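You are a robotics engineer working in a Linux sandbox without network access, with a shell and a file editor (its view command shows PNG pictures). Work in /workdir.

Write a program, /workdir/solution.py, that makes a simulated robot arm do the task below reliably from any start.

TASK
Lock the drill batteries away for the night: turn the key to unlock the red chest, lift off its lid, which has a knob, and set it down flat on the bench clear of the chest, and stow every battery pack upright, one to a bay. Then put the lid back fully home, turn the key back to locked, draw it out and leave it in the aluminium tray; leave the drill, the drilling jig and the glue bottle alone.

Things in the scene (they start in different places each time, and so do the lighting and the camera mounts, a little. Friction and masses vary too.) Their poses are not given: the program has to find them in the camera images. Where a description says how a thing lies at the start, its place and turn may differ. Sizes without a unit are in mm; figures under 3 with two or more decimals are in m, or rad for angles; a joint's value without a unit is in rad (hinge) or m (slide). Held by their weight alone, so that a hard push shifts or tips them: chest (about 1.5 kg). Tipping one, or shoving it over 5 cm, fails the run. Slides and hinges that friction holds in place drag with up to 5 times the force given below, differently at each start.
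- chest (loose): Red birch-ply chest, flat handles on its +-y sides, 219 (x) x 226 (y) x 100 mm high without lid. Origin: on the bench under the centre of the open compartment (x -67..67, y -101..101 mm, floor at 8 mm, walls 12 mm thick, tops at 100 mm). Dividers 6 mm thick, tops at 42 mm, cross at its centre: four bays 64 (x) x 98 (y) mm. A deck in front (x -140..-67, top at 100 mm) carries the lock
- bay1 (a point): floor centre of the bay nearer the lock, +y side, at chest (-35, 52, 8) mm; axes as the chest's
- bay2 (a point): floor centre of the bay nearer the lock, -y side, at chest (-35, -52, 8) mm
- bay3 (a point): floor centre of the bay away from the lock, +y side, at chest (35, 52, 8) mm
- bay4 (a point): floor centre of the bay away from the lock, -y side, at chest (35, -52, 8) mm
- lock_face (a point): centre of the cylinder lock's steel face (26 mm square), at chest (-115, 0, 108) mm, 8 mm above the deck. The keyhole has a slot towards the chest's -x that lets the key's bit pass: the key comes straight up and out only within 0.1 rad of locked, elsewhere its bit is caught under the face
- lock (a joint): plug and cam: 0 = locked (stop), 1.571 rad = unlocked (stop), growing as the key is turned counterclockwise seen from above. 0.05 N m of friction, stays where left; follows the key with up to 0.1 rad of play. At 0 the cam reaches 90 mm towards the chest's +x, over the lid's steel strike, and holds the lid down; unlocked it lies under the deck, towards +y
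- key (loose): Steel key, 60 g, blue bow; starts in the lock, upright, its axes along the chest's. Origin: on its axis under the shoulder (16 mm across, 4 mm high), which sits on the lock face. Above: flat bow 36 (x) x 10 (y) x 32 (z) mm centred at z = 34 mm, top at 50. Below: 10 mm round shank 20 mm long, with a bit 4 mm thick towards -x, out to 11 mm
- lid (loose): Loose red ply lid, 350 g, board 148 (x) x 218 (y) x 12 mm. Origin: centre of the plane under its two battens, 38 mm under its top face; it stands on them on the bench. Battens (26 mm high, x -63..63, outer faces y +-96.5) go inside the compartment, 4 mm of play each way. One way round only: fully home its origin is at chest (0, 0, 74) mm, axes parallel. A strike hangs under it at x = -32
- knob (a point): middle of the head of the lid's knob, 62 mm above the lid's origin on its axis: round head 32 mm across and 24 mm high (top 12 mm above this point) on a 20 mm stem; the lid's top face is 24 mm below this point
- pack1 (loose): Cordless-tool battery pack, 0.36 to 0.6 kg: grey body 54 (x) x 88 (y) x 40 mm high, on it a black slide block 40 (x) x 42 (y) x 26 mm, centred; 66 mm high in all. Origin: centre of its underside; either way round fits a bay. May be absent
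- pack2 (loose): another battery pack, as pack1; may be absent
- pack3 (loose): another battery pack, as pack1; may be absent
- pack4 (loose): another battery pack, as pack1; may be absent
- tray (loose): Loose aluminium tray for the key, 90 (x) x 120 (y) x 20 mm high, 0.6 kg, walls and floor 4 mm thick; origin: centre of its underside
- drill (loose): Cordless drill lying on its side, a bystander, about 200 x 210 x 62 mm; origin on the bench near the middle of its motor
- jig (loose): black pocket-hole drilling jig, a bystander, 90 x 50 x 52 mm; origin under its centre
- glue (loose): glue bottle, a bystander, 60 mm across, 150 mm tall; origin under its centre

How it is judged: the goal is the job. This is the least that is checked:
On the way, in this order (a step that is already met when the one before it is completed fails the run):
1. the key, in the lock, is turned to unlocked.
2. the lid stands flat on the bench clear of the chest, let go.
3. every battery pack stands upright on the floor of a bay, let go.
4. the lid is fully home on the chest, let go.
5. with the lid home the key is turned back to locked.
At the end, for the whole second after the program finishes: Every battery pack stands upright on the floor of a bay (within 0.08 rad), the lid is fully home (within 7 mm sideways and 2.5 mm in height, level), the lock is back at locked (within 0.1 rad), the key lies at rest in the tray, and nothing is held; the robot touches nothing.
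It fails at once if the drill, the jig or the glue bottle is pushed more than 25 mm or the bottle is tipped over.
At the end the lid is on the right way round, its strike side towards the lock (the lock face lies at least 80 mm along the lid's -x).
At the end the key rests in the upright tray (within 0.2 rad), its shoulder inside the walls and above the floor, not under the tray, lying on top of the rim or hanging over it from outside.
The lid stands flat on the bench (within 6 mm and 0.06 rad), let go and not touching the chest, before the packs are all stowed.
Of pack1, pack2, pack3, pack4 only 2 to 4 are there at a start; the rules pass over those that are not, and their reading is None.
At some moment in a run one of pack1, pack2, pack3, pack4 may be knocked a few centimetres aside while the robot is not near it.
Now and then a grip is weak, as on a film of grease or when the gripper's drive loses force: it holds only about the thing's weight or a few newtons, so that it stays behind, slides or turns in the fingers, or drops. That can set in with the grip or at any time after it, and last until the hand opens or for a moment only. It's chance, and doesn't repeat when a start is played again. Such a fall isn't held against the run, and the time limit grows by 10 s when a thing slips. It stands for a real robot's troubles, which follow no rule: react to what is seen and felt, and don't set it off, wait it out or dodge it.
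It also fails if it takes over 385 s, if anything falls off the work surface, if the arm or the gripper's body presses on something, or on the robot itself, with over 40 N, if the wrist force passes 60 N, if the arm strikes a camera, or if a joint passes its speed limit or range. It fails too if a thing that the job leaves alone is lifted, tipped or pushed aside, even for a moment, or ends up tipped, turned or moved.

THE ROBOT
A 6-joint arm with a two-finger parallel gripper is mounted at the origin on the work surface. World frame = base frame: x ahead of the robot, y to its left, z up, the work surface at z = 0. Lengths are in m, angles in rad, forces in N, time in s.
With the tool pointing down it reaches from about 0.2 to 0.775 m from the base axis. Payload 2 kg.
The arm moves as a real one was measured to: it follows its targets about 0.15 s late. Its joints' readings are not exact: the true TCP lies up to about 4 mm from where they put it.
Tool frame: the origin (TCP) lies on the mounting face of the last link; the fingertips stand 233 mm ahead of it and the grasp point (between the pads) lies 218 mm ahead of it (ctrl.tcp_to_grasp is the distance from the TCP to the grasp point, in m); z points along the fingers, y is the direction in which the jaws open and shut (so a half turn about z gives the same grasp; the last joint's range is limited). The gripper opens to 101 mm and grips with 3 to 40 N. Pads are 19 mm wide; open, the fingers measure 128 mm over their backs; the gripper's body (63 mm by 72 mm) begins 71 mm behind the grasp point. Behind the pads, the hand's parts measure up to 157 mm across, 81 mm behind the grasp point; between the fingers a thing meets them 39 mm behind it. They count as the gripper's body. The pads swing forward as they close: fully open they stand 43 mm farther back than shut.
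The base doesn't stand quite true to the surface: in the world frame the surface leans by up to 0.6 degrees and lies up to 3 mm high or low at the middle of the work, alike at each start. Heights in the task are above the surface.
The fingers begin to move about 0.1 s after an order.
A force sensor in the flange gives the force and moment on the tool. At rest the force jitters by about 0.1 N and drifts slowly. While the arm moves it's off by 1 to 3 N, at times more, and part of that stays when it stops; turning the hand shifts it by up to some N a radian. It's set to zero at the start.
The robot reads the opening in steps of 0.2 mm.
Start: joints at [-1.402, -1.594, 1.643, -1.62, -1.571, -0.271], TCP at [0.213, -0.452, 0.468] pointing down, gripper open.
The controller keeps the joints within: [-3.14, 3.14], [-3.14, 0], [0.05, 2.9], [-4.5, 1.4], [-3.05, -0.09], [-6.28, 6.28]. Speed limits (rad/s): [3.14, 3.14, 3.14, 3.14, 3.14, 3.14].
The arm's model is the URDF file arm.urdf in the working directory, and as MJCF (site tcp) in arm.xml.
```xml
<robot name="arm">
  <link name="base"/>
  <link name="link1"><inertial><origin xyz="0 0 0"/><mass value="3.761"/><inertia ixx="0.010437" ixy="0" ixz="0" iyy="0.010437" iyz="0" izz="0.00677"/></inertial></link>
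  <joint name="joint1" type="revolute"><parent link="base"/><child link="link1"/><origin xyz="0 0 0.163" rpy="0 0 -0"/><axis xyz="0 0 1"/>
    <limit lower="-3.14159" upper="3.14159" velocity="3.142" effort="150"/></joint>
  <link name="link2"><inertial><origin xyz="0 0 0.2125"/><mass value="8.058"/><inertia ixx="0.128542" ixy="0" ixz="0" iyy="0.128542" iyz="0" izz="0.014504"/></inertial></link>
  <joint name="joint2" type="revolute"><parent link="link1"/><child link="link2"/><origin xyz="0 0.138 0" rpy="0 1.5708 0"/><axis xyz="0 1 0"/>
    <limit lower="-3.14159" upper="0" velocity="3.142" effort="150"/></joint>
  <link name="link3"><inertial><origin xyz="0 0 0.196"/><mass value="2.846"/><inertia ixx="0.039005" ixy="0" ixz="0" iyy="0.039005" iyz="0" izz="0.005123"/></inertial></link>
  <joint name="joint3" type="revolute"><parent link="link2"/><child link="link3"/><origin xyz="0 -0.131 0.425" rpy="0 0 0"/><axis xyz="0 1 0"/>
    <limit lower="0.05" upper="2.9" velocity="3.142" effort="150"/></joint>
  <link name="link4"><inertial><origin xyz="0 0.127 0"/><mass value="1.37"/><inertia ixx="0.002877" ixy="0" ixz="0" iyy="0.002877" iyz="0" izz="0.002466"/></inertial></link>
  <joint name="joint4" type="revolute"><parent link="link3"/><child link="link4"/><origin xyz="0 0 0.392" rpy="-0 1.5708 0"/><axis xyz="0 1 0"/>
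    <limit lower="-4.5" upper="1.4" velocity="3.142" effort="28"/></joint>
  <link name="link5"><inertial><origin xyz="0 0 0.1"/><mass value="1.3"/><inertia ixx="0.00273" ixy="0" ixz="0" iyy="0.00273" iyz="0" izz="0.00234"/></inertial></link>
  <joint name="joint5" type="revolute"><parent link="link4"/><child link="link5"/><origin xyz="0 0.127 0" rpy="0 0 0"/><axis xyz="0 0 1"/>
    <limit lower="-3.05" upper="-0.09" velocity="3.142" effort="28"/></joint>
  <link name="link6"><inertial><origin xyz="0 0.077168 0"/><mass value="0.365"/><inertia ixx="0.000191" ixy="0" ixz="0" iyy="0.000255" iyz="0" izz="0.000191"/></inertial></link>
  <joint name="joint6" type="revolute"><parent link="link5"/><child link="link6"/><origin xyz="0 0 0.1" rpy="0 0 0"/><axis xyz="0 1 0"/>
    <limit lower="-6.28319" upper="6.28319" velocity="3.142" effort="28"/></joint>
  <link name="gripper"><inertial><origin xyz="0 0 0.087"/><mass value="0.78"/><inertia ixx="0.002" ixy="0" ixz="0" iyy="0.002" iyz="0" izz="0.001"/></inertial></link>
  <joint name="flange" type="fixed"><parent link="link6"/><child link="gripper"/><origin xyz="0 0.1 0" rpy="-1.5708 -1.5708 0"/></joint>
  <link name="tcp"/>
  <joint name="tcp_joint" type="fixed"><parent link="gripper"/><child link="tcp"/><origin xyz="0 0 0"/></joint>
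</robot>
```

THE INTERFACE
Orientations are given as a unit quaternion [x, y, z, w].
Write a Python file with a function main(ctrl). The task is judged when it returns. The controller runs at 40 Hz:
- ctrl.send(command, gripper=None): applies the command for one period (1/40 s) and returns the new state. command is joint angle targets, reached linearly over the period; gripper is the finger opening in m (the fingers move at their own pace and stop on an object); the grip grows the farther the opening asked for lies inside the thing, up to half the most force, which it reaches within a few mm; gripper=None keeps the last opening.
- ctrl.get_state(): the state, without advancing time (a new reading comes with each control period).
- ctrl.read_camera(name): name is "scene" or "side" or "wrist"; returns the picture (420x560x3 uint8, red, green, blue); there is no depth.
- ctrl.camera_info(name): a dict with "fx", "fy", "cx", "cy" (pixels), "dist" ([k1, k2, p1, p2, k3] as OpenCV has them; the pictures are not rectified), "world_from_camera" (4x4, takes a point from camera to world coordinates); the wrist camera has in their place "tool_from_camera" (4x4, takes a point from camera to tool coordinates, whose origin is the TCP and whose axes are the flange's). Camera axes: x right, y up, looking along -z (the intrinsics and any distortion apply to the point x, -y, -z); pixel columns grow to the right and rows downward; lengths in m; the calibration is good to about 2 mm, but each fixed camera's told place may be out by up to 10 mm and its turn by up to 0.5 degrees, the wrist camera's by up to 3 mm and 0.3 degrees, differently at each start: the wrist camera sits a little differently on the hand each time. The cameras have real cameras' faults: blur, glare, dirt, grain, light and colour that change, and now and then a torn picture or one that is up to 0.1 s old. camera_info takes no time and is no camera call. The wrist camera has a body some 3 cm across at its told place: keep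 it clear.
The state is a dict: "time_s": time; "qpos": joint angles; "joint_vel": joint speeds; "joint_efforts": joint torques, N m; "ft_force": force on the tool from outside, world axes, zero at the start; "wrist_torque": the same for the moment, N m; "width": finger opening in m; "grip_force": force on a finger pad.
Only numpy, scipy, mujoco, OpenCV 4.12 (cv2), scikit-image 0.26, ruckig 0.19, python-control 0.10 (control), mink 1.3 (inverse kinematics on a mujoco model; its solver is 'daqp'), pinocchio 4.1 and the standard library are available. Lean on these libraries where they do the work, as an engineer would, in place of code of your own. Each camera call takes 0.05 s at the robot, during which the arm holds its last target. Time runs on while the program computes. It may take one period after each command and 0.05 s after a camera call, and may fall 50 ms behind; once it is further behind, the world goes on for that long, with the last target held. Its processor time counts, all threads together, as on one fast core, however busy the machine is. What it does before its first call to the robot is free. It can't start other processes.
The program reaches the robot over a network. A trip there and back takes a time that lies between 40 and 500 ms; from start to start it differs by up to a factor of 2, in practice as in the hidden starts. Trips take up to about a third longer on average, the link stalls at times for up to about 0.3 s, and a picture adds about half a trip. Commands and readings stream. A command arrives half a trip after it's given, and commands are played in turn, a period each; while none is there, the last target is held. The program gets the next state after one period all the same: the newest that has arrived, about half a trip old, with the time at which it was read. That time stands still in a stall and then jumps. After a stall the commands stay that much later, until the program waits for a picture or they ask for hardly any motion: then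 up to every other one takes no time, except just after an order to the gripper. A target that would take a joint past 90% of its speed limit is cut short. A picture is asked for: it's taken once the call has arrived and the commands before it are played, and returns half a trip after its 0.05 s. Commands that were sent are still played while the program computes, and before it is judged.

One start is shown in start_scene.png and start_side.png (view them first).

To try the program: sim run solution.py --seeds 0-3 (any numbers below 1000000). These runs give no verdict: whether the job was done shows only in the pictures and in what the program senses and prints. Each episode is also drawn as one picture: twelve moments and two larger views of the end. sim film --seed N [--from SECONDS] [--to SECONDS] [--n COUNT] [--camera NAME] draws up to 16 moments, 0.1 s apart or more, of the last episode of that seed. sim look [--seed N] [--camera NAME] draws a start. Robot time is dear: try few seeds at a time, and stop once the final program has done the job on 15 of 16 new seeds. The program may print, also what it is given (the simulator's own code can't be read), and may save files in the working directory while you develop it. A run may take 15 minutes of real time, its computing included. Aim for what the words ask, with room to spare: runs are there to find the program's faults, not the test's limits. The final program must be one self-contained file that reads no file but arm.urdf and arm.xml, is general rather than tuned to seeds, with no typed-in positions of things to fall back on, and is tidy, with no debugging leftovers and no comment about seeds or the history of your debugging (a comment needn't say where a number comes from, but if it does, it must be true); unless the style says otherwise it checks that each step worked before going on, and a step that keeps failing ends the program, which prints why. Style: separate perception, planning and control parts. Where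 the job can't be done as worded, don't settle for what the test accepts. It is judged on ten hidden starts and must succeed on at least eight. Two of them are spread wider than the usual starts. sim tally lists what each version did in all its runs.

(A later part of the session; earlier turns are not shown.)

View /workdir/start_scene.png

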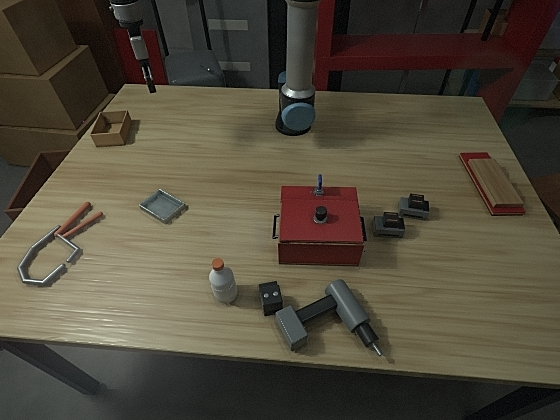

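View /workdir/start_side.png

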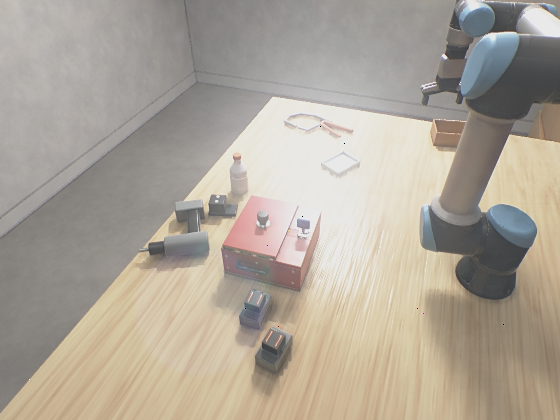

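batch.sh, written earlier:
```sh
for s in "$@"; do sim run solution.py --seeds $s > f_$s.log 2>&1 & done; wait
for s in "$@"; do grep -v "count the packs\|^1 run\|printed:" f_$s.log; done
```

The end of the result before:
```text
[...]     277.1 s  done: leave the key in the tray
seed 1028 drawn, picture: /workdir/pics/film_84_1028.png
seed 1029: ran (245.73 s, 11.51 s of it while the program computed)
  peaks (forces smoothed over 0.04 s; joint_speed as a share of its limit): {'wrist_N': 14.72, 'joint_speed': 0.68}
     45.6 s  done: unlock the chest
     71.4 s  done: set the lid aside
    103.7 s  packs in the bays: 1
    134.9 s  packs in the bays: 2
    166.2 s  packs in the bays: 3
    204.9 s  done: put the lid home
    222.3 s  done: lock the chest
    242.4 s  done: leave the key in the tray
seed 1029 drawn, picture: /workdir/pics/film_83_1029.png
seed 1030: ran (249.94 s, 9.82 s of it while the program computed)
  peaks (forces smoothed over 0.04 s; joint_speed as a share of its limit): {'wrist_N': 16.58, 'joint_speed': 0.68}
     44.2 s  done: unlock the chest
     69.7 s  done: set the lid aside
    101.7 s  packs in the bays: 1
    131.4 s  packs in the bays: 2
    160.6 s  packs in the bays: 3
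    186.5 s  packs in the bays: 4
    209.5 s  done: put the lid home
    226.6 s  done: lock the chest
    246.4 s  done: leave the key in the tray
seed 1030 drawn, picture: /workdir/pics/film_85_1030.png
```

```bash
cd /workdir && sh batch.sh 1031 1032 1033 1034; sh batch.sh 1035 1036 1037 1038
```

```text
seed 1031: ran (218.57 s, 8.88 s of it while the program computed)
  peaks (forces smoothed over 0.04 s; joint_speed as a share of its limit): {'wrist_N': 24.1, 'joint_speed': 0.67}
     43.4 s  done: unlock the chest
     69.4 s  done: set the lid aside
     96.8 s  packs in the bays: 1
    106.3 s  failed to stow the next pack: it slid in the fingers
    140.5 s  packs in the bays: 2
    178.0 s  done: put the lid home
    195.6 s  done: lock the chest
    215.5 s  done: leave the key in the tray
seed 1031 drawn, picture: /workdir/pics/film_88_1031.png
seed 1032: ran (290.36 s, 11.15 s of it while the program computed)
  peaks (forces smoothed over 0.04 s; joint_speed as a share of its limit): {'wrist_N': 28.76, 'joint_speed': 0.68}
     49.0 s  failed to unlock the chest: no stop was felt (0.19 N m); the key stands at 1.34 rad
     59.8 s  done: unlock the chest
     71.6 s  failed to set the lid aside: it slid in the fingers
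    104.4 s  done: set the lid aside
    138.9 s  packs in the bays: 1
    170.1 s  packs in the bays: 2
    203.6 s  packs in the bays: 3
    245.8 s  done: put the lid home
    264.7 s  done: lock the chest
    286.3 s  done: leave the key in the tray
seed 1032 drawn, picture: /workdir/pics/film_86_1032.png
seed 1033: ran (282.48 s, 12.43 s of it while the program computed)
  peaks (forces smoothed over 0.04 s; joint_speed as a share of its limit): {'wrist_N': 22.71, 'joint_speed': 0.69}
     42.8 s  failed to unlock the chest: no stop was felt (0.18 N m); the key stands at 1.36 rad
     52.0 s  done: unlock the chest
     77.5 s  done: set the lid aside
    104.5 s  failed to stow the next pack: the pack had to be moved into the open first
    133.8 s  packs in the bays: 1
    162.7 s  packs in the bays: 2
    190.0 s  packs in the bays: 3
    218.9 s  packs in the bays: 4
    241.5 s  done: put the lid home
    259.1 s  done: lock the chest
    278.8 s  done: leave the key in the tray
seed 1033 drawn, picture: /workdir/pics/film_89_1033.png
seed 1034: ran (267.72 s, 10.96 s of it while the program computed)
  peaks (forces smoothed over 0.04 s; joint_speed as a share of its limit): {'wrist_N': 21.68, 'joint_speed': 0.67}
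     45.7 s  done: unlock the chest
     73.6 s  done: set the lid aside
    106.4 s  packs in the bays: 1
    116.8 s  failed to stow the next pack: it slid in the fingers
    151.9 s  packs in the bays: 2
    184.5 s  packs in the bays: 3
    226.3 s  done: put the lid home
    243.9 s  done: lock the chest
    264.5 s  done: leave the key in the tray
seed 1034 drawn, picture: /workdir/pics/film_87_1034.png
seed 1035: ran (248.76 s, 11.38 s of it while the program computed)
  peaks (forces smoothed over 0.04 s; joint_speed as a share of its limit): {'wrist_N': 11.07, 'joint_speed': 0.68}
     43.2 s  done: unlock the chest
     68.1 s  done: set the lid aside
    103.8 s  packs in the bays: 1
    129.5 s  packs in the bays: 2
    138.3 s  failed to stow the next pack: it slid in the fingers
    173.1 s  packs in the bays: 3
    209.6 s  done: put the lid home
    226.3 s  done: lock the chest
    245.3 s  done: leave the key in the tray
seed 1035 drawn, picture: /workdir/pics/film_90_1035.png
seed 1036: ran (211.6 s, 11.25 s of it while the program computed)
  peaks (forces smoothed over 0.04 s; joint_speed as a share of its limit): {'wrist_N': 20.69, 'joint_speed': 0.68}
     44.1 s  done: unlock the chest
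     69.6 s  done: set the lid aside
    101.2 s  packs in the bays: 1
    133.6 s  packs in the bays: 2
    160.3 s  it has moved in the fingers
    171.8 s  done: put the lid home
    188.8 s  done: lock the chest
    207.8 s  done: leave the key in the tray
seed 1036 drawn, picture: /workdir/pics/film_93_1036.png
seed 1037: ran (283.86 s, 11.32 s of it while the program computed)
  peaks (forces smoothed over 0.04 s; joint_speed as a share of its limit): {'wrist_N': 14.81, 'joint_speed': 0.68}
     47.2 s  done: unlock the chest
     74.4 s  done: set the lid aside
    107.9 s  packs in the bays: 1
    140.4 s  packs in the bays: 2
    170.4 s  packs in the bays: 3
    204.6 s  packs in the bays: 4
    229.5 s  done: put the lid home
    246.4 s  failed to lock the chest: no stop was felt (0.01 N m); the key stands at 1.38 rad
    260.1 s  done: lock the chest
    280.8 s  done: leave the key in the tray
seed 1037 drawn, picture: /workdir/pics/film_91_1037.png
seed 1038: ran (243.77 s, 12.38 s of it while the program computed)
  peaks (forces smoothed over 0.04 s; joint_speed as a share of its limit): {'wrist_N': 14.32, 'joint_speed': 0.68}
     45.5 s  done: unlock the chest
     72.1 s  done: set the lid aside
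    103.0 s  packs in the bays: 1
    131.6 s  packs in the bays: 2
    164.2 s  packs in the bays: 3
    203.7 s  done: put the lid home
    220.8 s  done: lock the chest
    240.5 s  done: leave the key in the tray
seed 1038 drawn, picture: /workdir/pics/film_92_1038.png
```

```bash
cd /workdir && sh batch.sh 1039 1040 1041 1042; sim tally | tail -9; cat > ends.py <<'E'
import cv2,glob,numpy as np,re
for k,rng in enumerate((range(1027,1033),range(1033,1038),range(1038,1043))):
    rows=[]
    for s in rng:
        im=cv2.imread(sorted(glob.glob(f'pics/film_*_{s}.png'),key=lambda f:int(f.split('_')[1]))[-1])
        a=cv2.resize(im[60:210,40:280],(480,300)); b=cv2.resize(im[510:660,40:280],(480,300)); c=cv2.resize(im[675:1125],(800,300))
        r=np.hstack([a,b,c]); cv2.putText(r,str(s),(5,25),0,.9,(0,255,255),2); rows.append(r)
    cv2.imwrite(f'ends{k}.png',np.vstack(rows))
E
python3 ends.py
```

View /workdir/ends0.png

View /workdir/ends1.png

View /workdir/ends2.png

```text
seed 1039: ran (252.58 s, 11.12 s of it while the program computed)
  peaks (forces smoothed over 0.04 s; joint_speed as a share of its limit): {'wrist_N': 16.79, 'joint_speed': 0.69}
     42.0 s  done: unlock the chest
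     70.5 s  done: set the lid aside
    101.5 s  packs in the bays: 1
    131.0 s  packs in the bays: 2
    160.8 s  packs in the bays: 3
    189.9 s  packs in the bays: 4
    212.9 s  done: put the lid home
    229.5 s  done: lock the chest
    248.4 s  done: leave the key in the tray
seed 1039 drawn, picture: /workdir/pics/film_95_1039.png
seed 1040: ran (272.71 s, 11.66 s of it while the program computed)
  peaks (forces smoothed over 0.04 s; joint_speed as a share of its limit): {'wrist_N': 15.19, 'joint_speed': 0.7}
     48.1 s  done: unlock the chest
     75.5 s  done: set the lid aside
    107.9 s  packs in the bays: 1
    138.2 s  packs in the bays: 2
    173.2 s  packs in the bays: 3
    205.2 s  packs in the bays: 4
    230.8 s  done: put the lid home
    249.1 s  done: lock the chest
    269.4 s  done: leave the key in the tray
seed 1040 drawn, picture: /workdir/pics/film_97_1040.png
seed 1041: ran (290.65 s, 10.42 s of it while the program computed)
  peaks (forces smoothed over 0.04 s; joint_speed as a share of its limit): {'wrist_N': 21.93, 'joint_speed': 0.66}
     47.2 s  done: unlock the chest
     76.1 s  done: set the lid aside
    114.0 s  packs in the bays: 1
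    146.1 s  packs in the bays: 2
    156.8 s  failed to stow the next pack: it slid in the fingers
    191.3 s  packs in the bays: 3
    224.1 s  packs in the bays: 4
    249.7 s  done: put the lid home
    267.4 s  done: lock the chest
    287.6 s  done: leave the key in the tray
seed 1041 drawn, picture: /workdir/pics/film_94_1041.png
seed 1042: ran (253.9 s, 10.69 s of it while the program computed)
  peaks (forces smoothed over 0.04 s; joint_speed as a share of its limit): {'wrist_N': 16.41, 'joint_speed': 0.67}
     42.7 s  done: unlock the chest
     67.2 s  done: set the lid aside
     98.2 s  packs in the bays: 1
    126.8 s  packs in the bays: 2
    152.0 s  packs in the bays: 3
    184.9 s  packs in the bays: 4
    208.2 s  done: put the lid home
    223.5 s  failed to lock the chest: no stop was felt (0.16 N m); the key stands at -0.10 rad
    231.9 s  done: lock the chest
    251.0 s  done: leave the key in the tray
seed 1042 drawn, picture: /workdir/pics/film_96_1042.png
version 27, so.py: 1 runs, on seeds 1013; peak wrist force 3 N, highest fall 0 mm, largest shift of a thing to be left alone 0 mm
version 28, solution.py: 4 runs, on seeds 1013,1016-1018; peak wrist force 29 N, highest fall 1 mm, largest shift of a thing to be left alone 0 mm
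version 29, ih.py: 1 runs, on seeds 1013; peak wrist force 5 N, highest fall 0 mm, largest shift of a thing to be left alone 0 mm
version 30, ih.py: 1 runs, on seeds 1013; peak wrist force 18 N, highest fall 0 mm, largest shift of a thing to be left alone 0 mm
version 31, solution.py: 8 runs, on seeds 1019-1026; peak wrist force 30 N, highest fall 2 mm, largest shift of a thing to be left alone 0 mm
version 32, so.py: 1 runs, on seeds 1023; peak wrist force 3 N, highest fall 0 mm, largest shift of a thing to be left alone 0 mm
version 33, so.py: 12 runs, on seeds 2000-2011; peak wrist force 3 N, highest fall 0 mm, largest shift of a thing to be left alone 0 mm
version 34, dev.py: 1 runs, on seeds 1023; peak wrist force 18 N, highest fall 1 mm, largest shift of a thing to be left alone 0 mm
version 35, solution.py as it stands: 16 runs, on seeds 1027-1042; peak wrist force 29 N, highest fall 2 mm, largest shift of a thing to be left alone 0 mm
```

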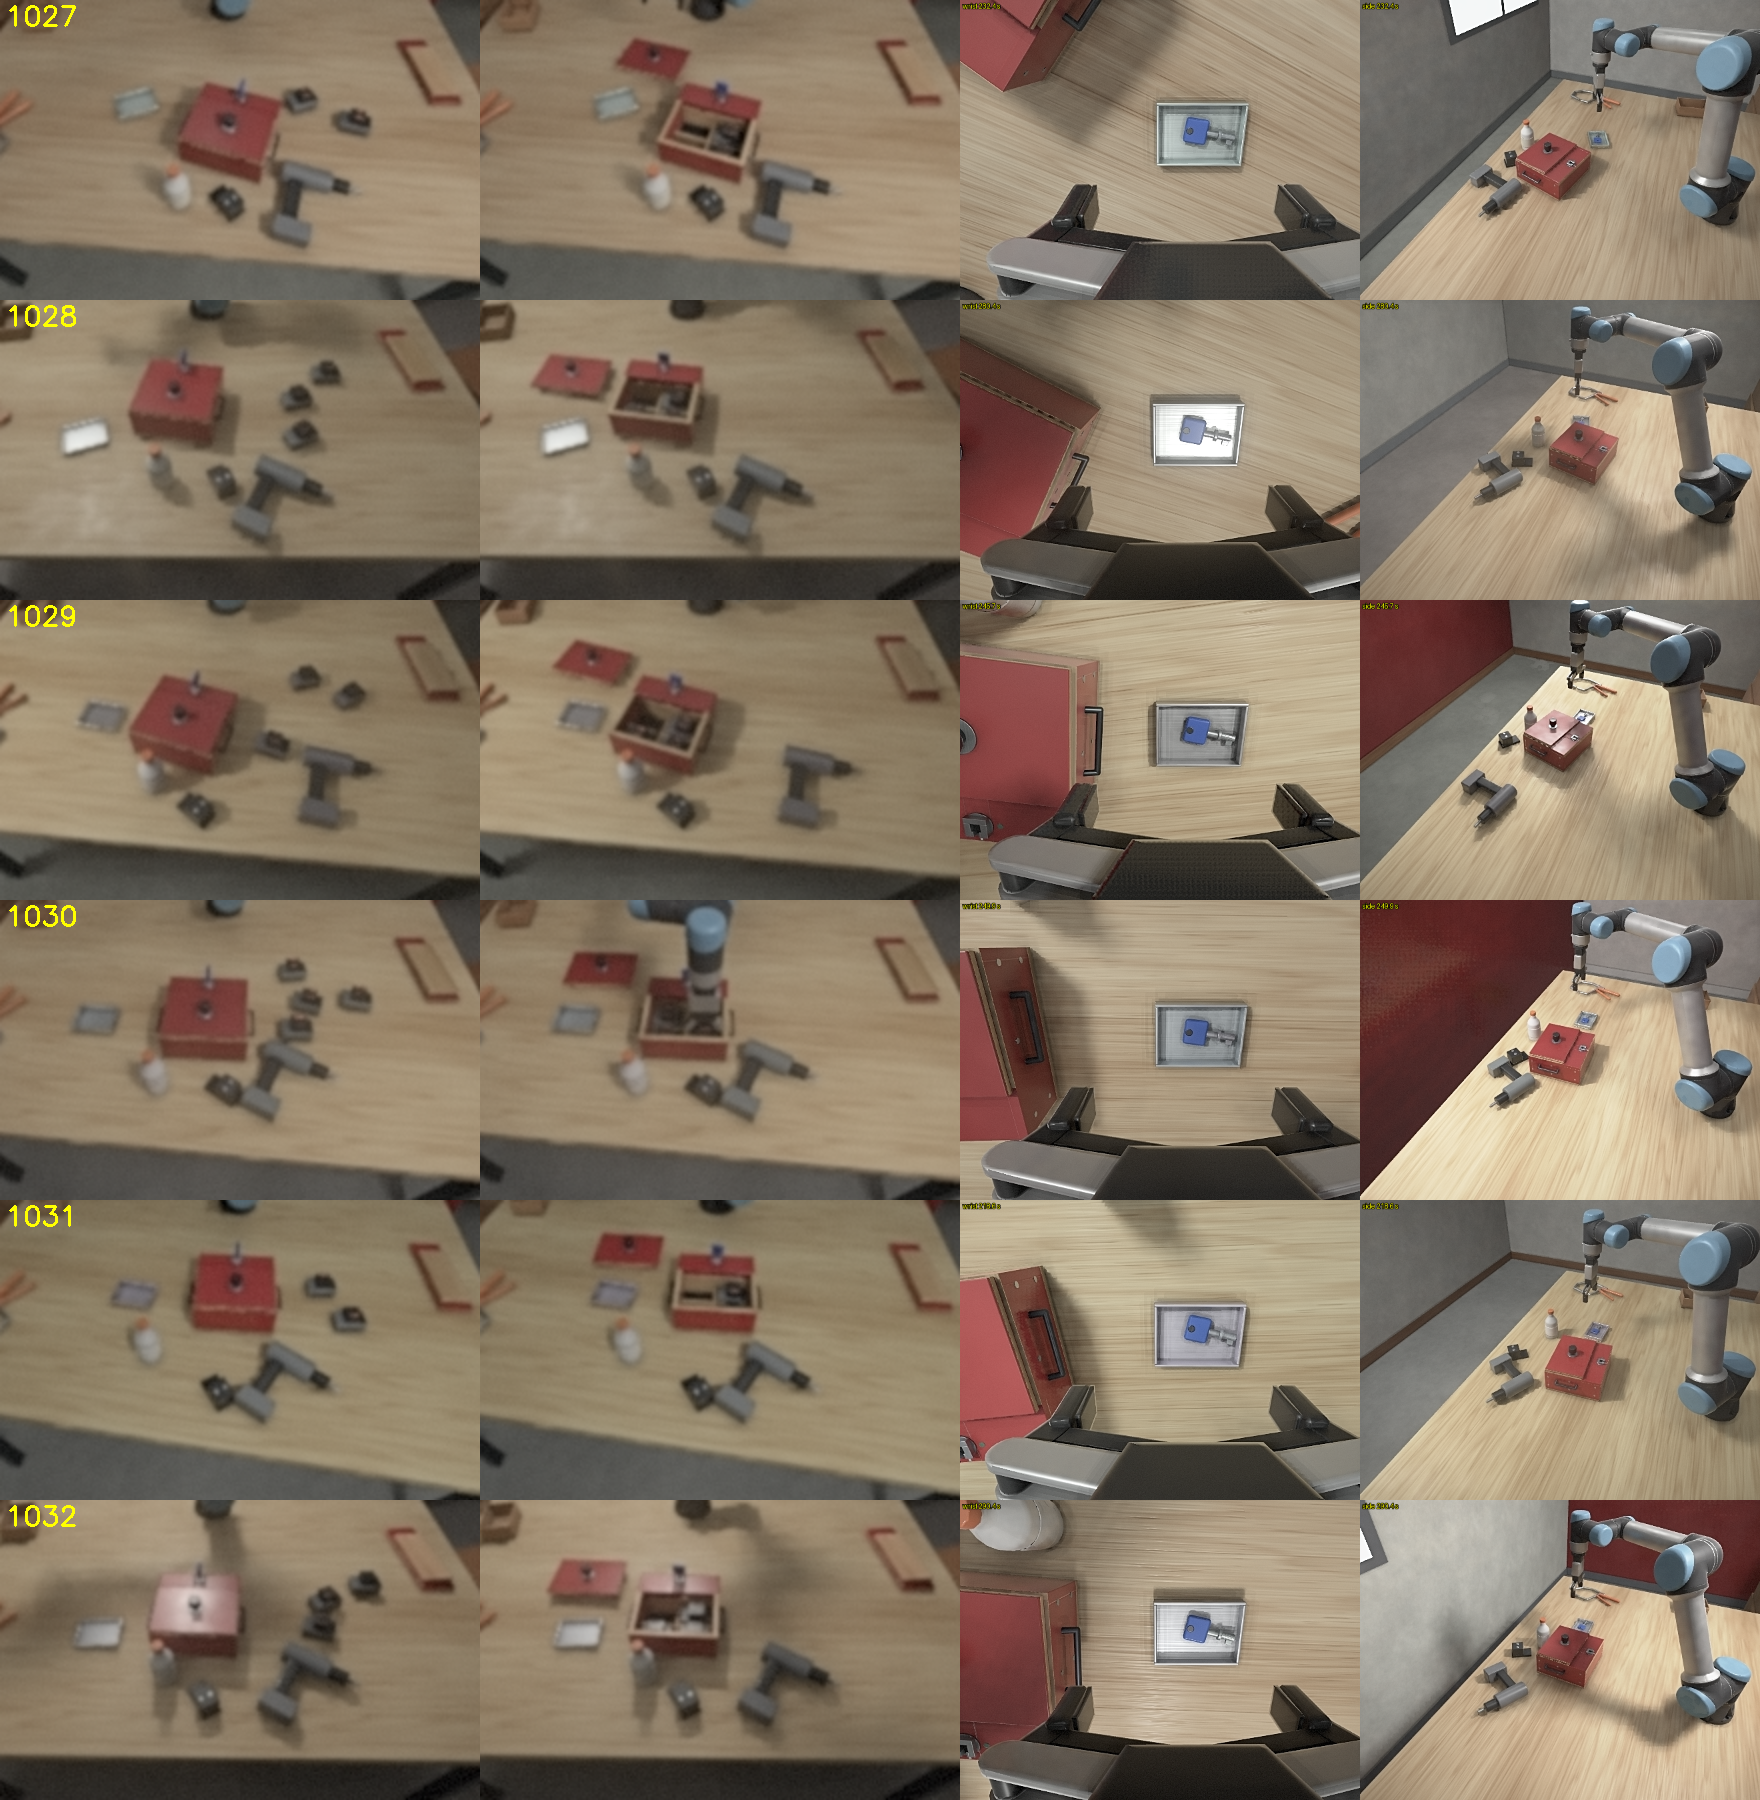

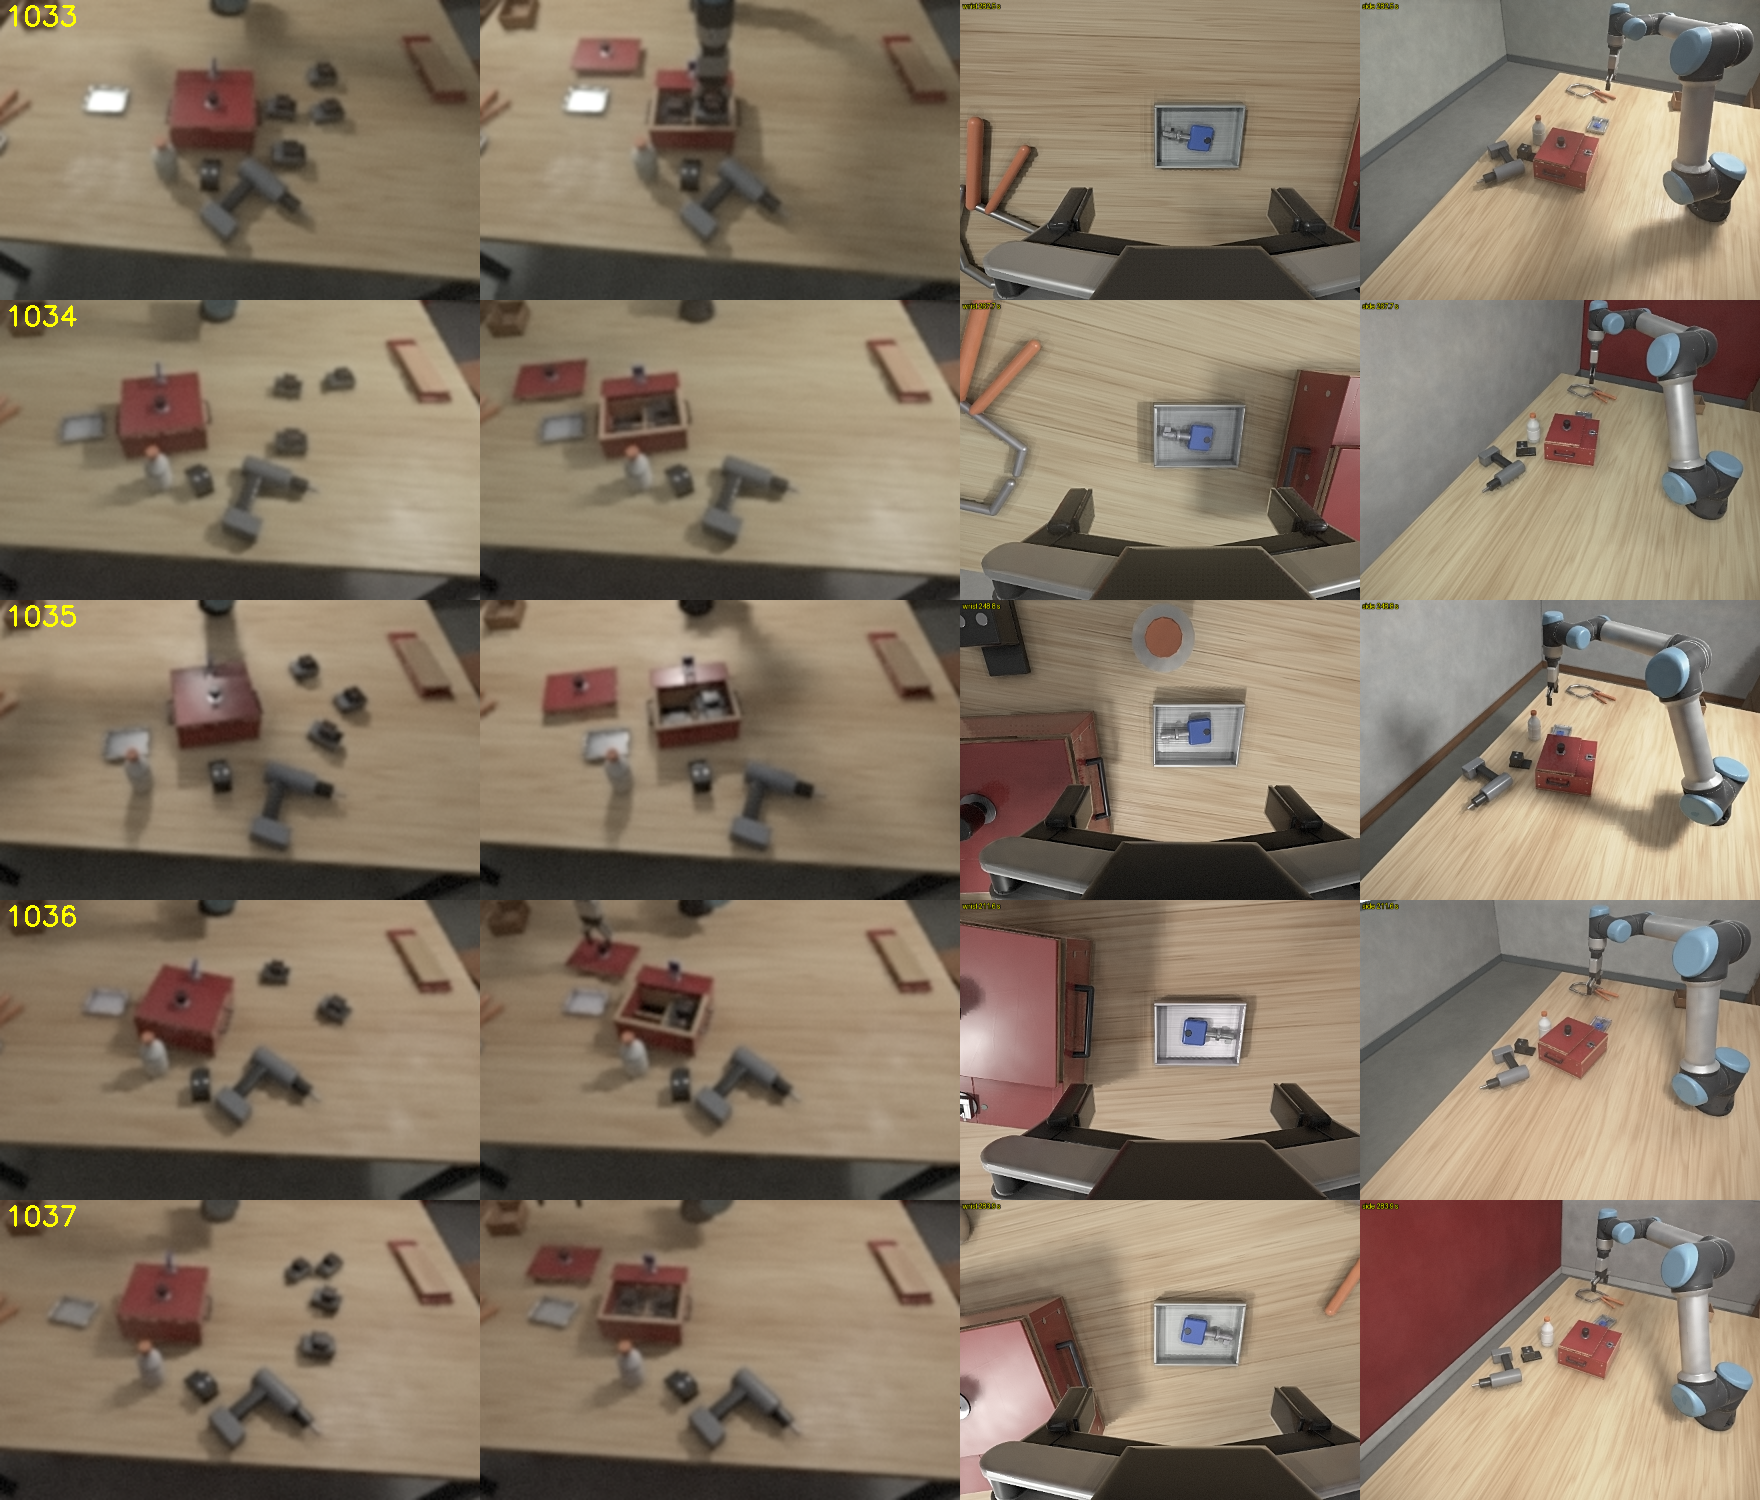

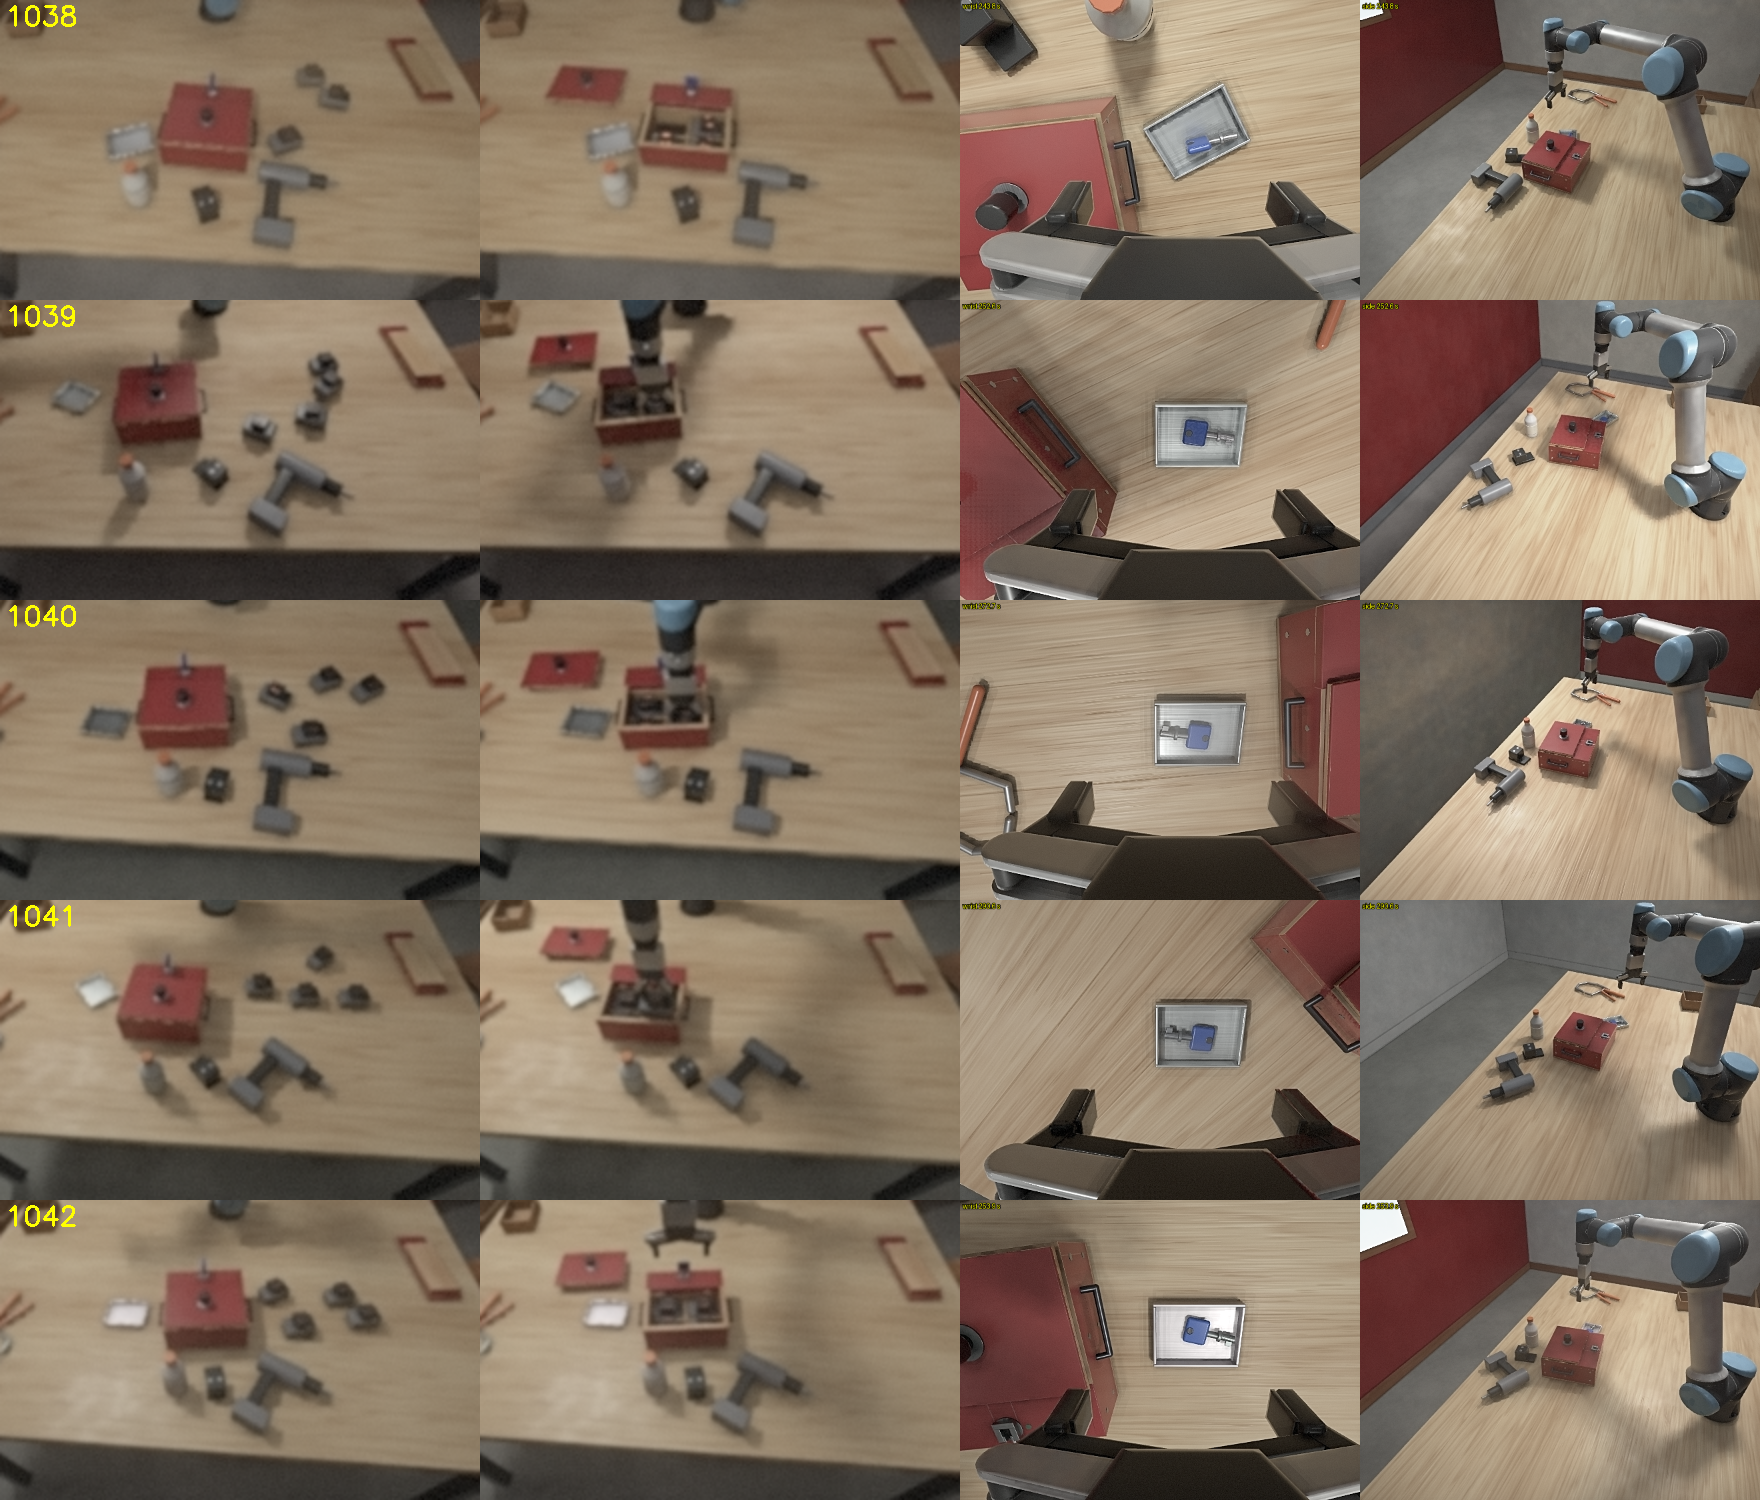

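```bash
cd /workdir && grep -n -i "seed\|debug\|pickle\|open(\"\|print(" solution.py; python3 - <<'E'
import ast,re
t=open('solution.py').read(); tr=ast.parse(t)
names={n.name for n in ast.walk(tr) if isinstance(n,(ast.FunctionDef,ast.ClassDef))}|{x.id for n in tr.body if isinstance(n,ast.Assign) for g in n.targets for x in ast.walk(g) if isinstance(x,ast.Name)}
print([n for n in names if len(re.findall(r'\b'+n+r'\b',t))<2], len(t.splitlines()))
E
sim tally | tail -1; grep -h "ran (" f_10{27..42}.log | awk '{print $4}' | sort | sed -n '1p;$p'
```

```text
820:    """The best fit of a thing near any of many seed poses, by an annealed random search.
901:    seeds = every_pairing(rotations, knobs[np.argsort(-score)[:60]] - UP * 0.012)
902:    return hunt(LID, *seeds, views, obstacles)
1494:        print(f"{self.robot.time:5.1f} s  {text}")
2104:        print(f"Stopped: {failure}")
['main'] 2104
version 35, solution.py as it stands: 16 runs, on seeds 1027-1042; peak wrist force 29 N, highest fall 2 mm, largest shift of a thing to be left alone 0 mm
(211.6
(290.65
```

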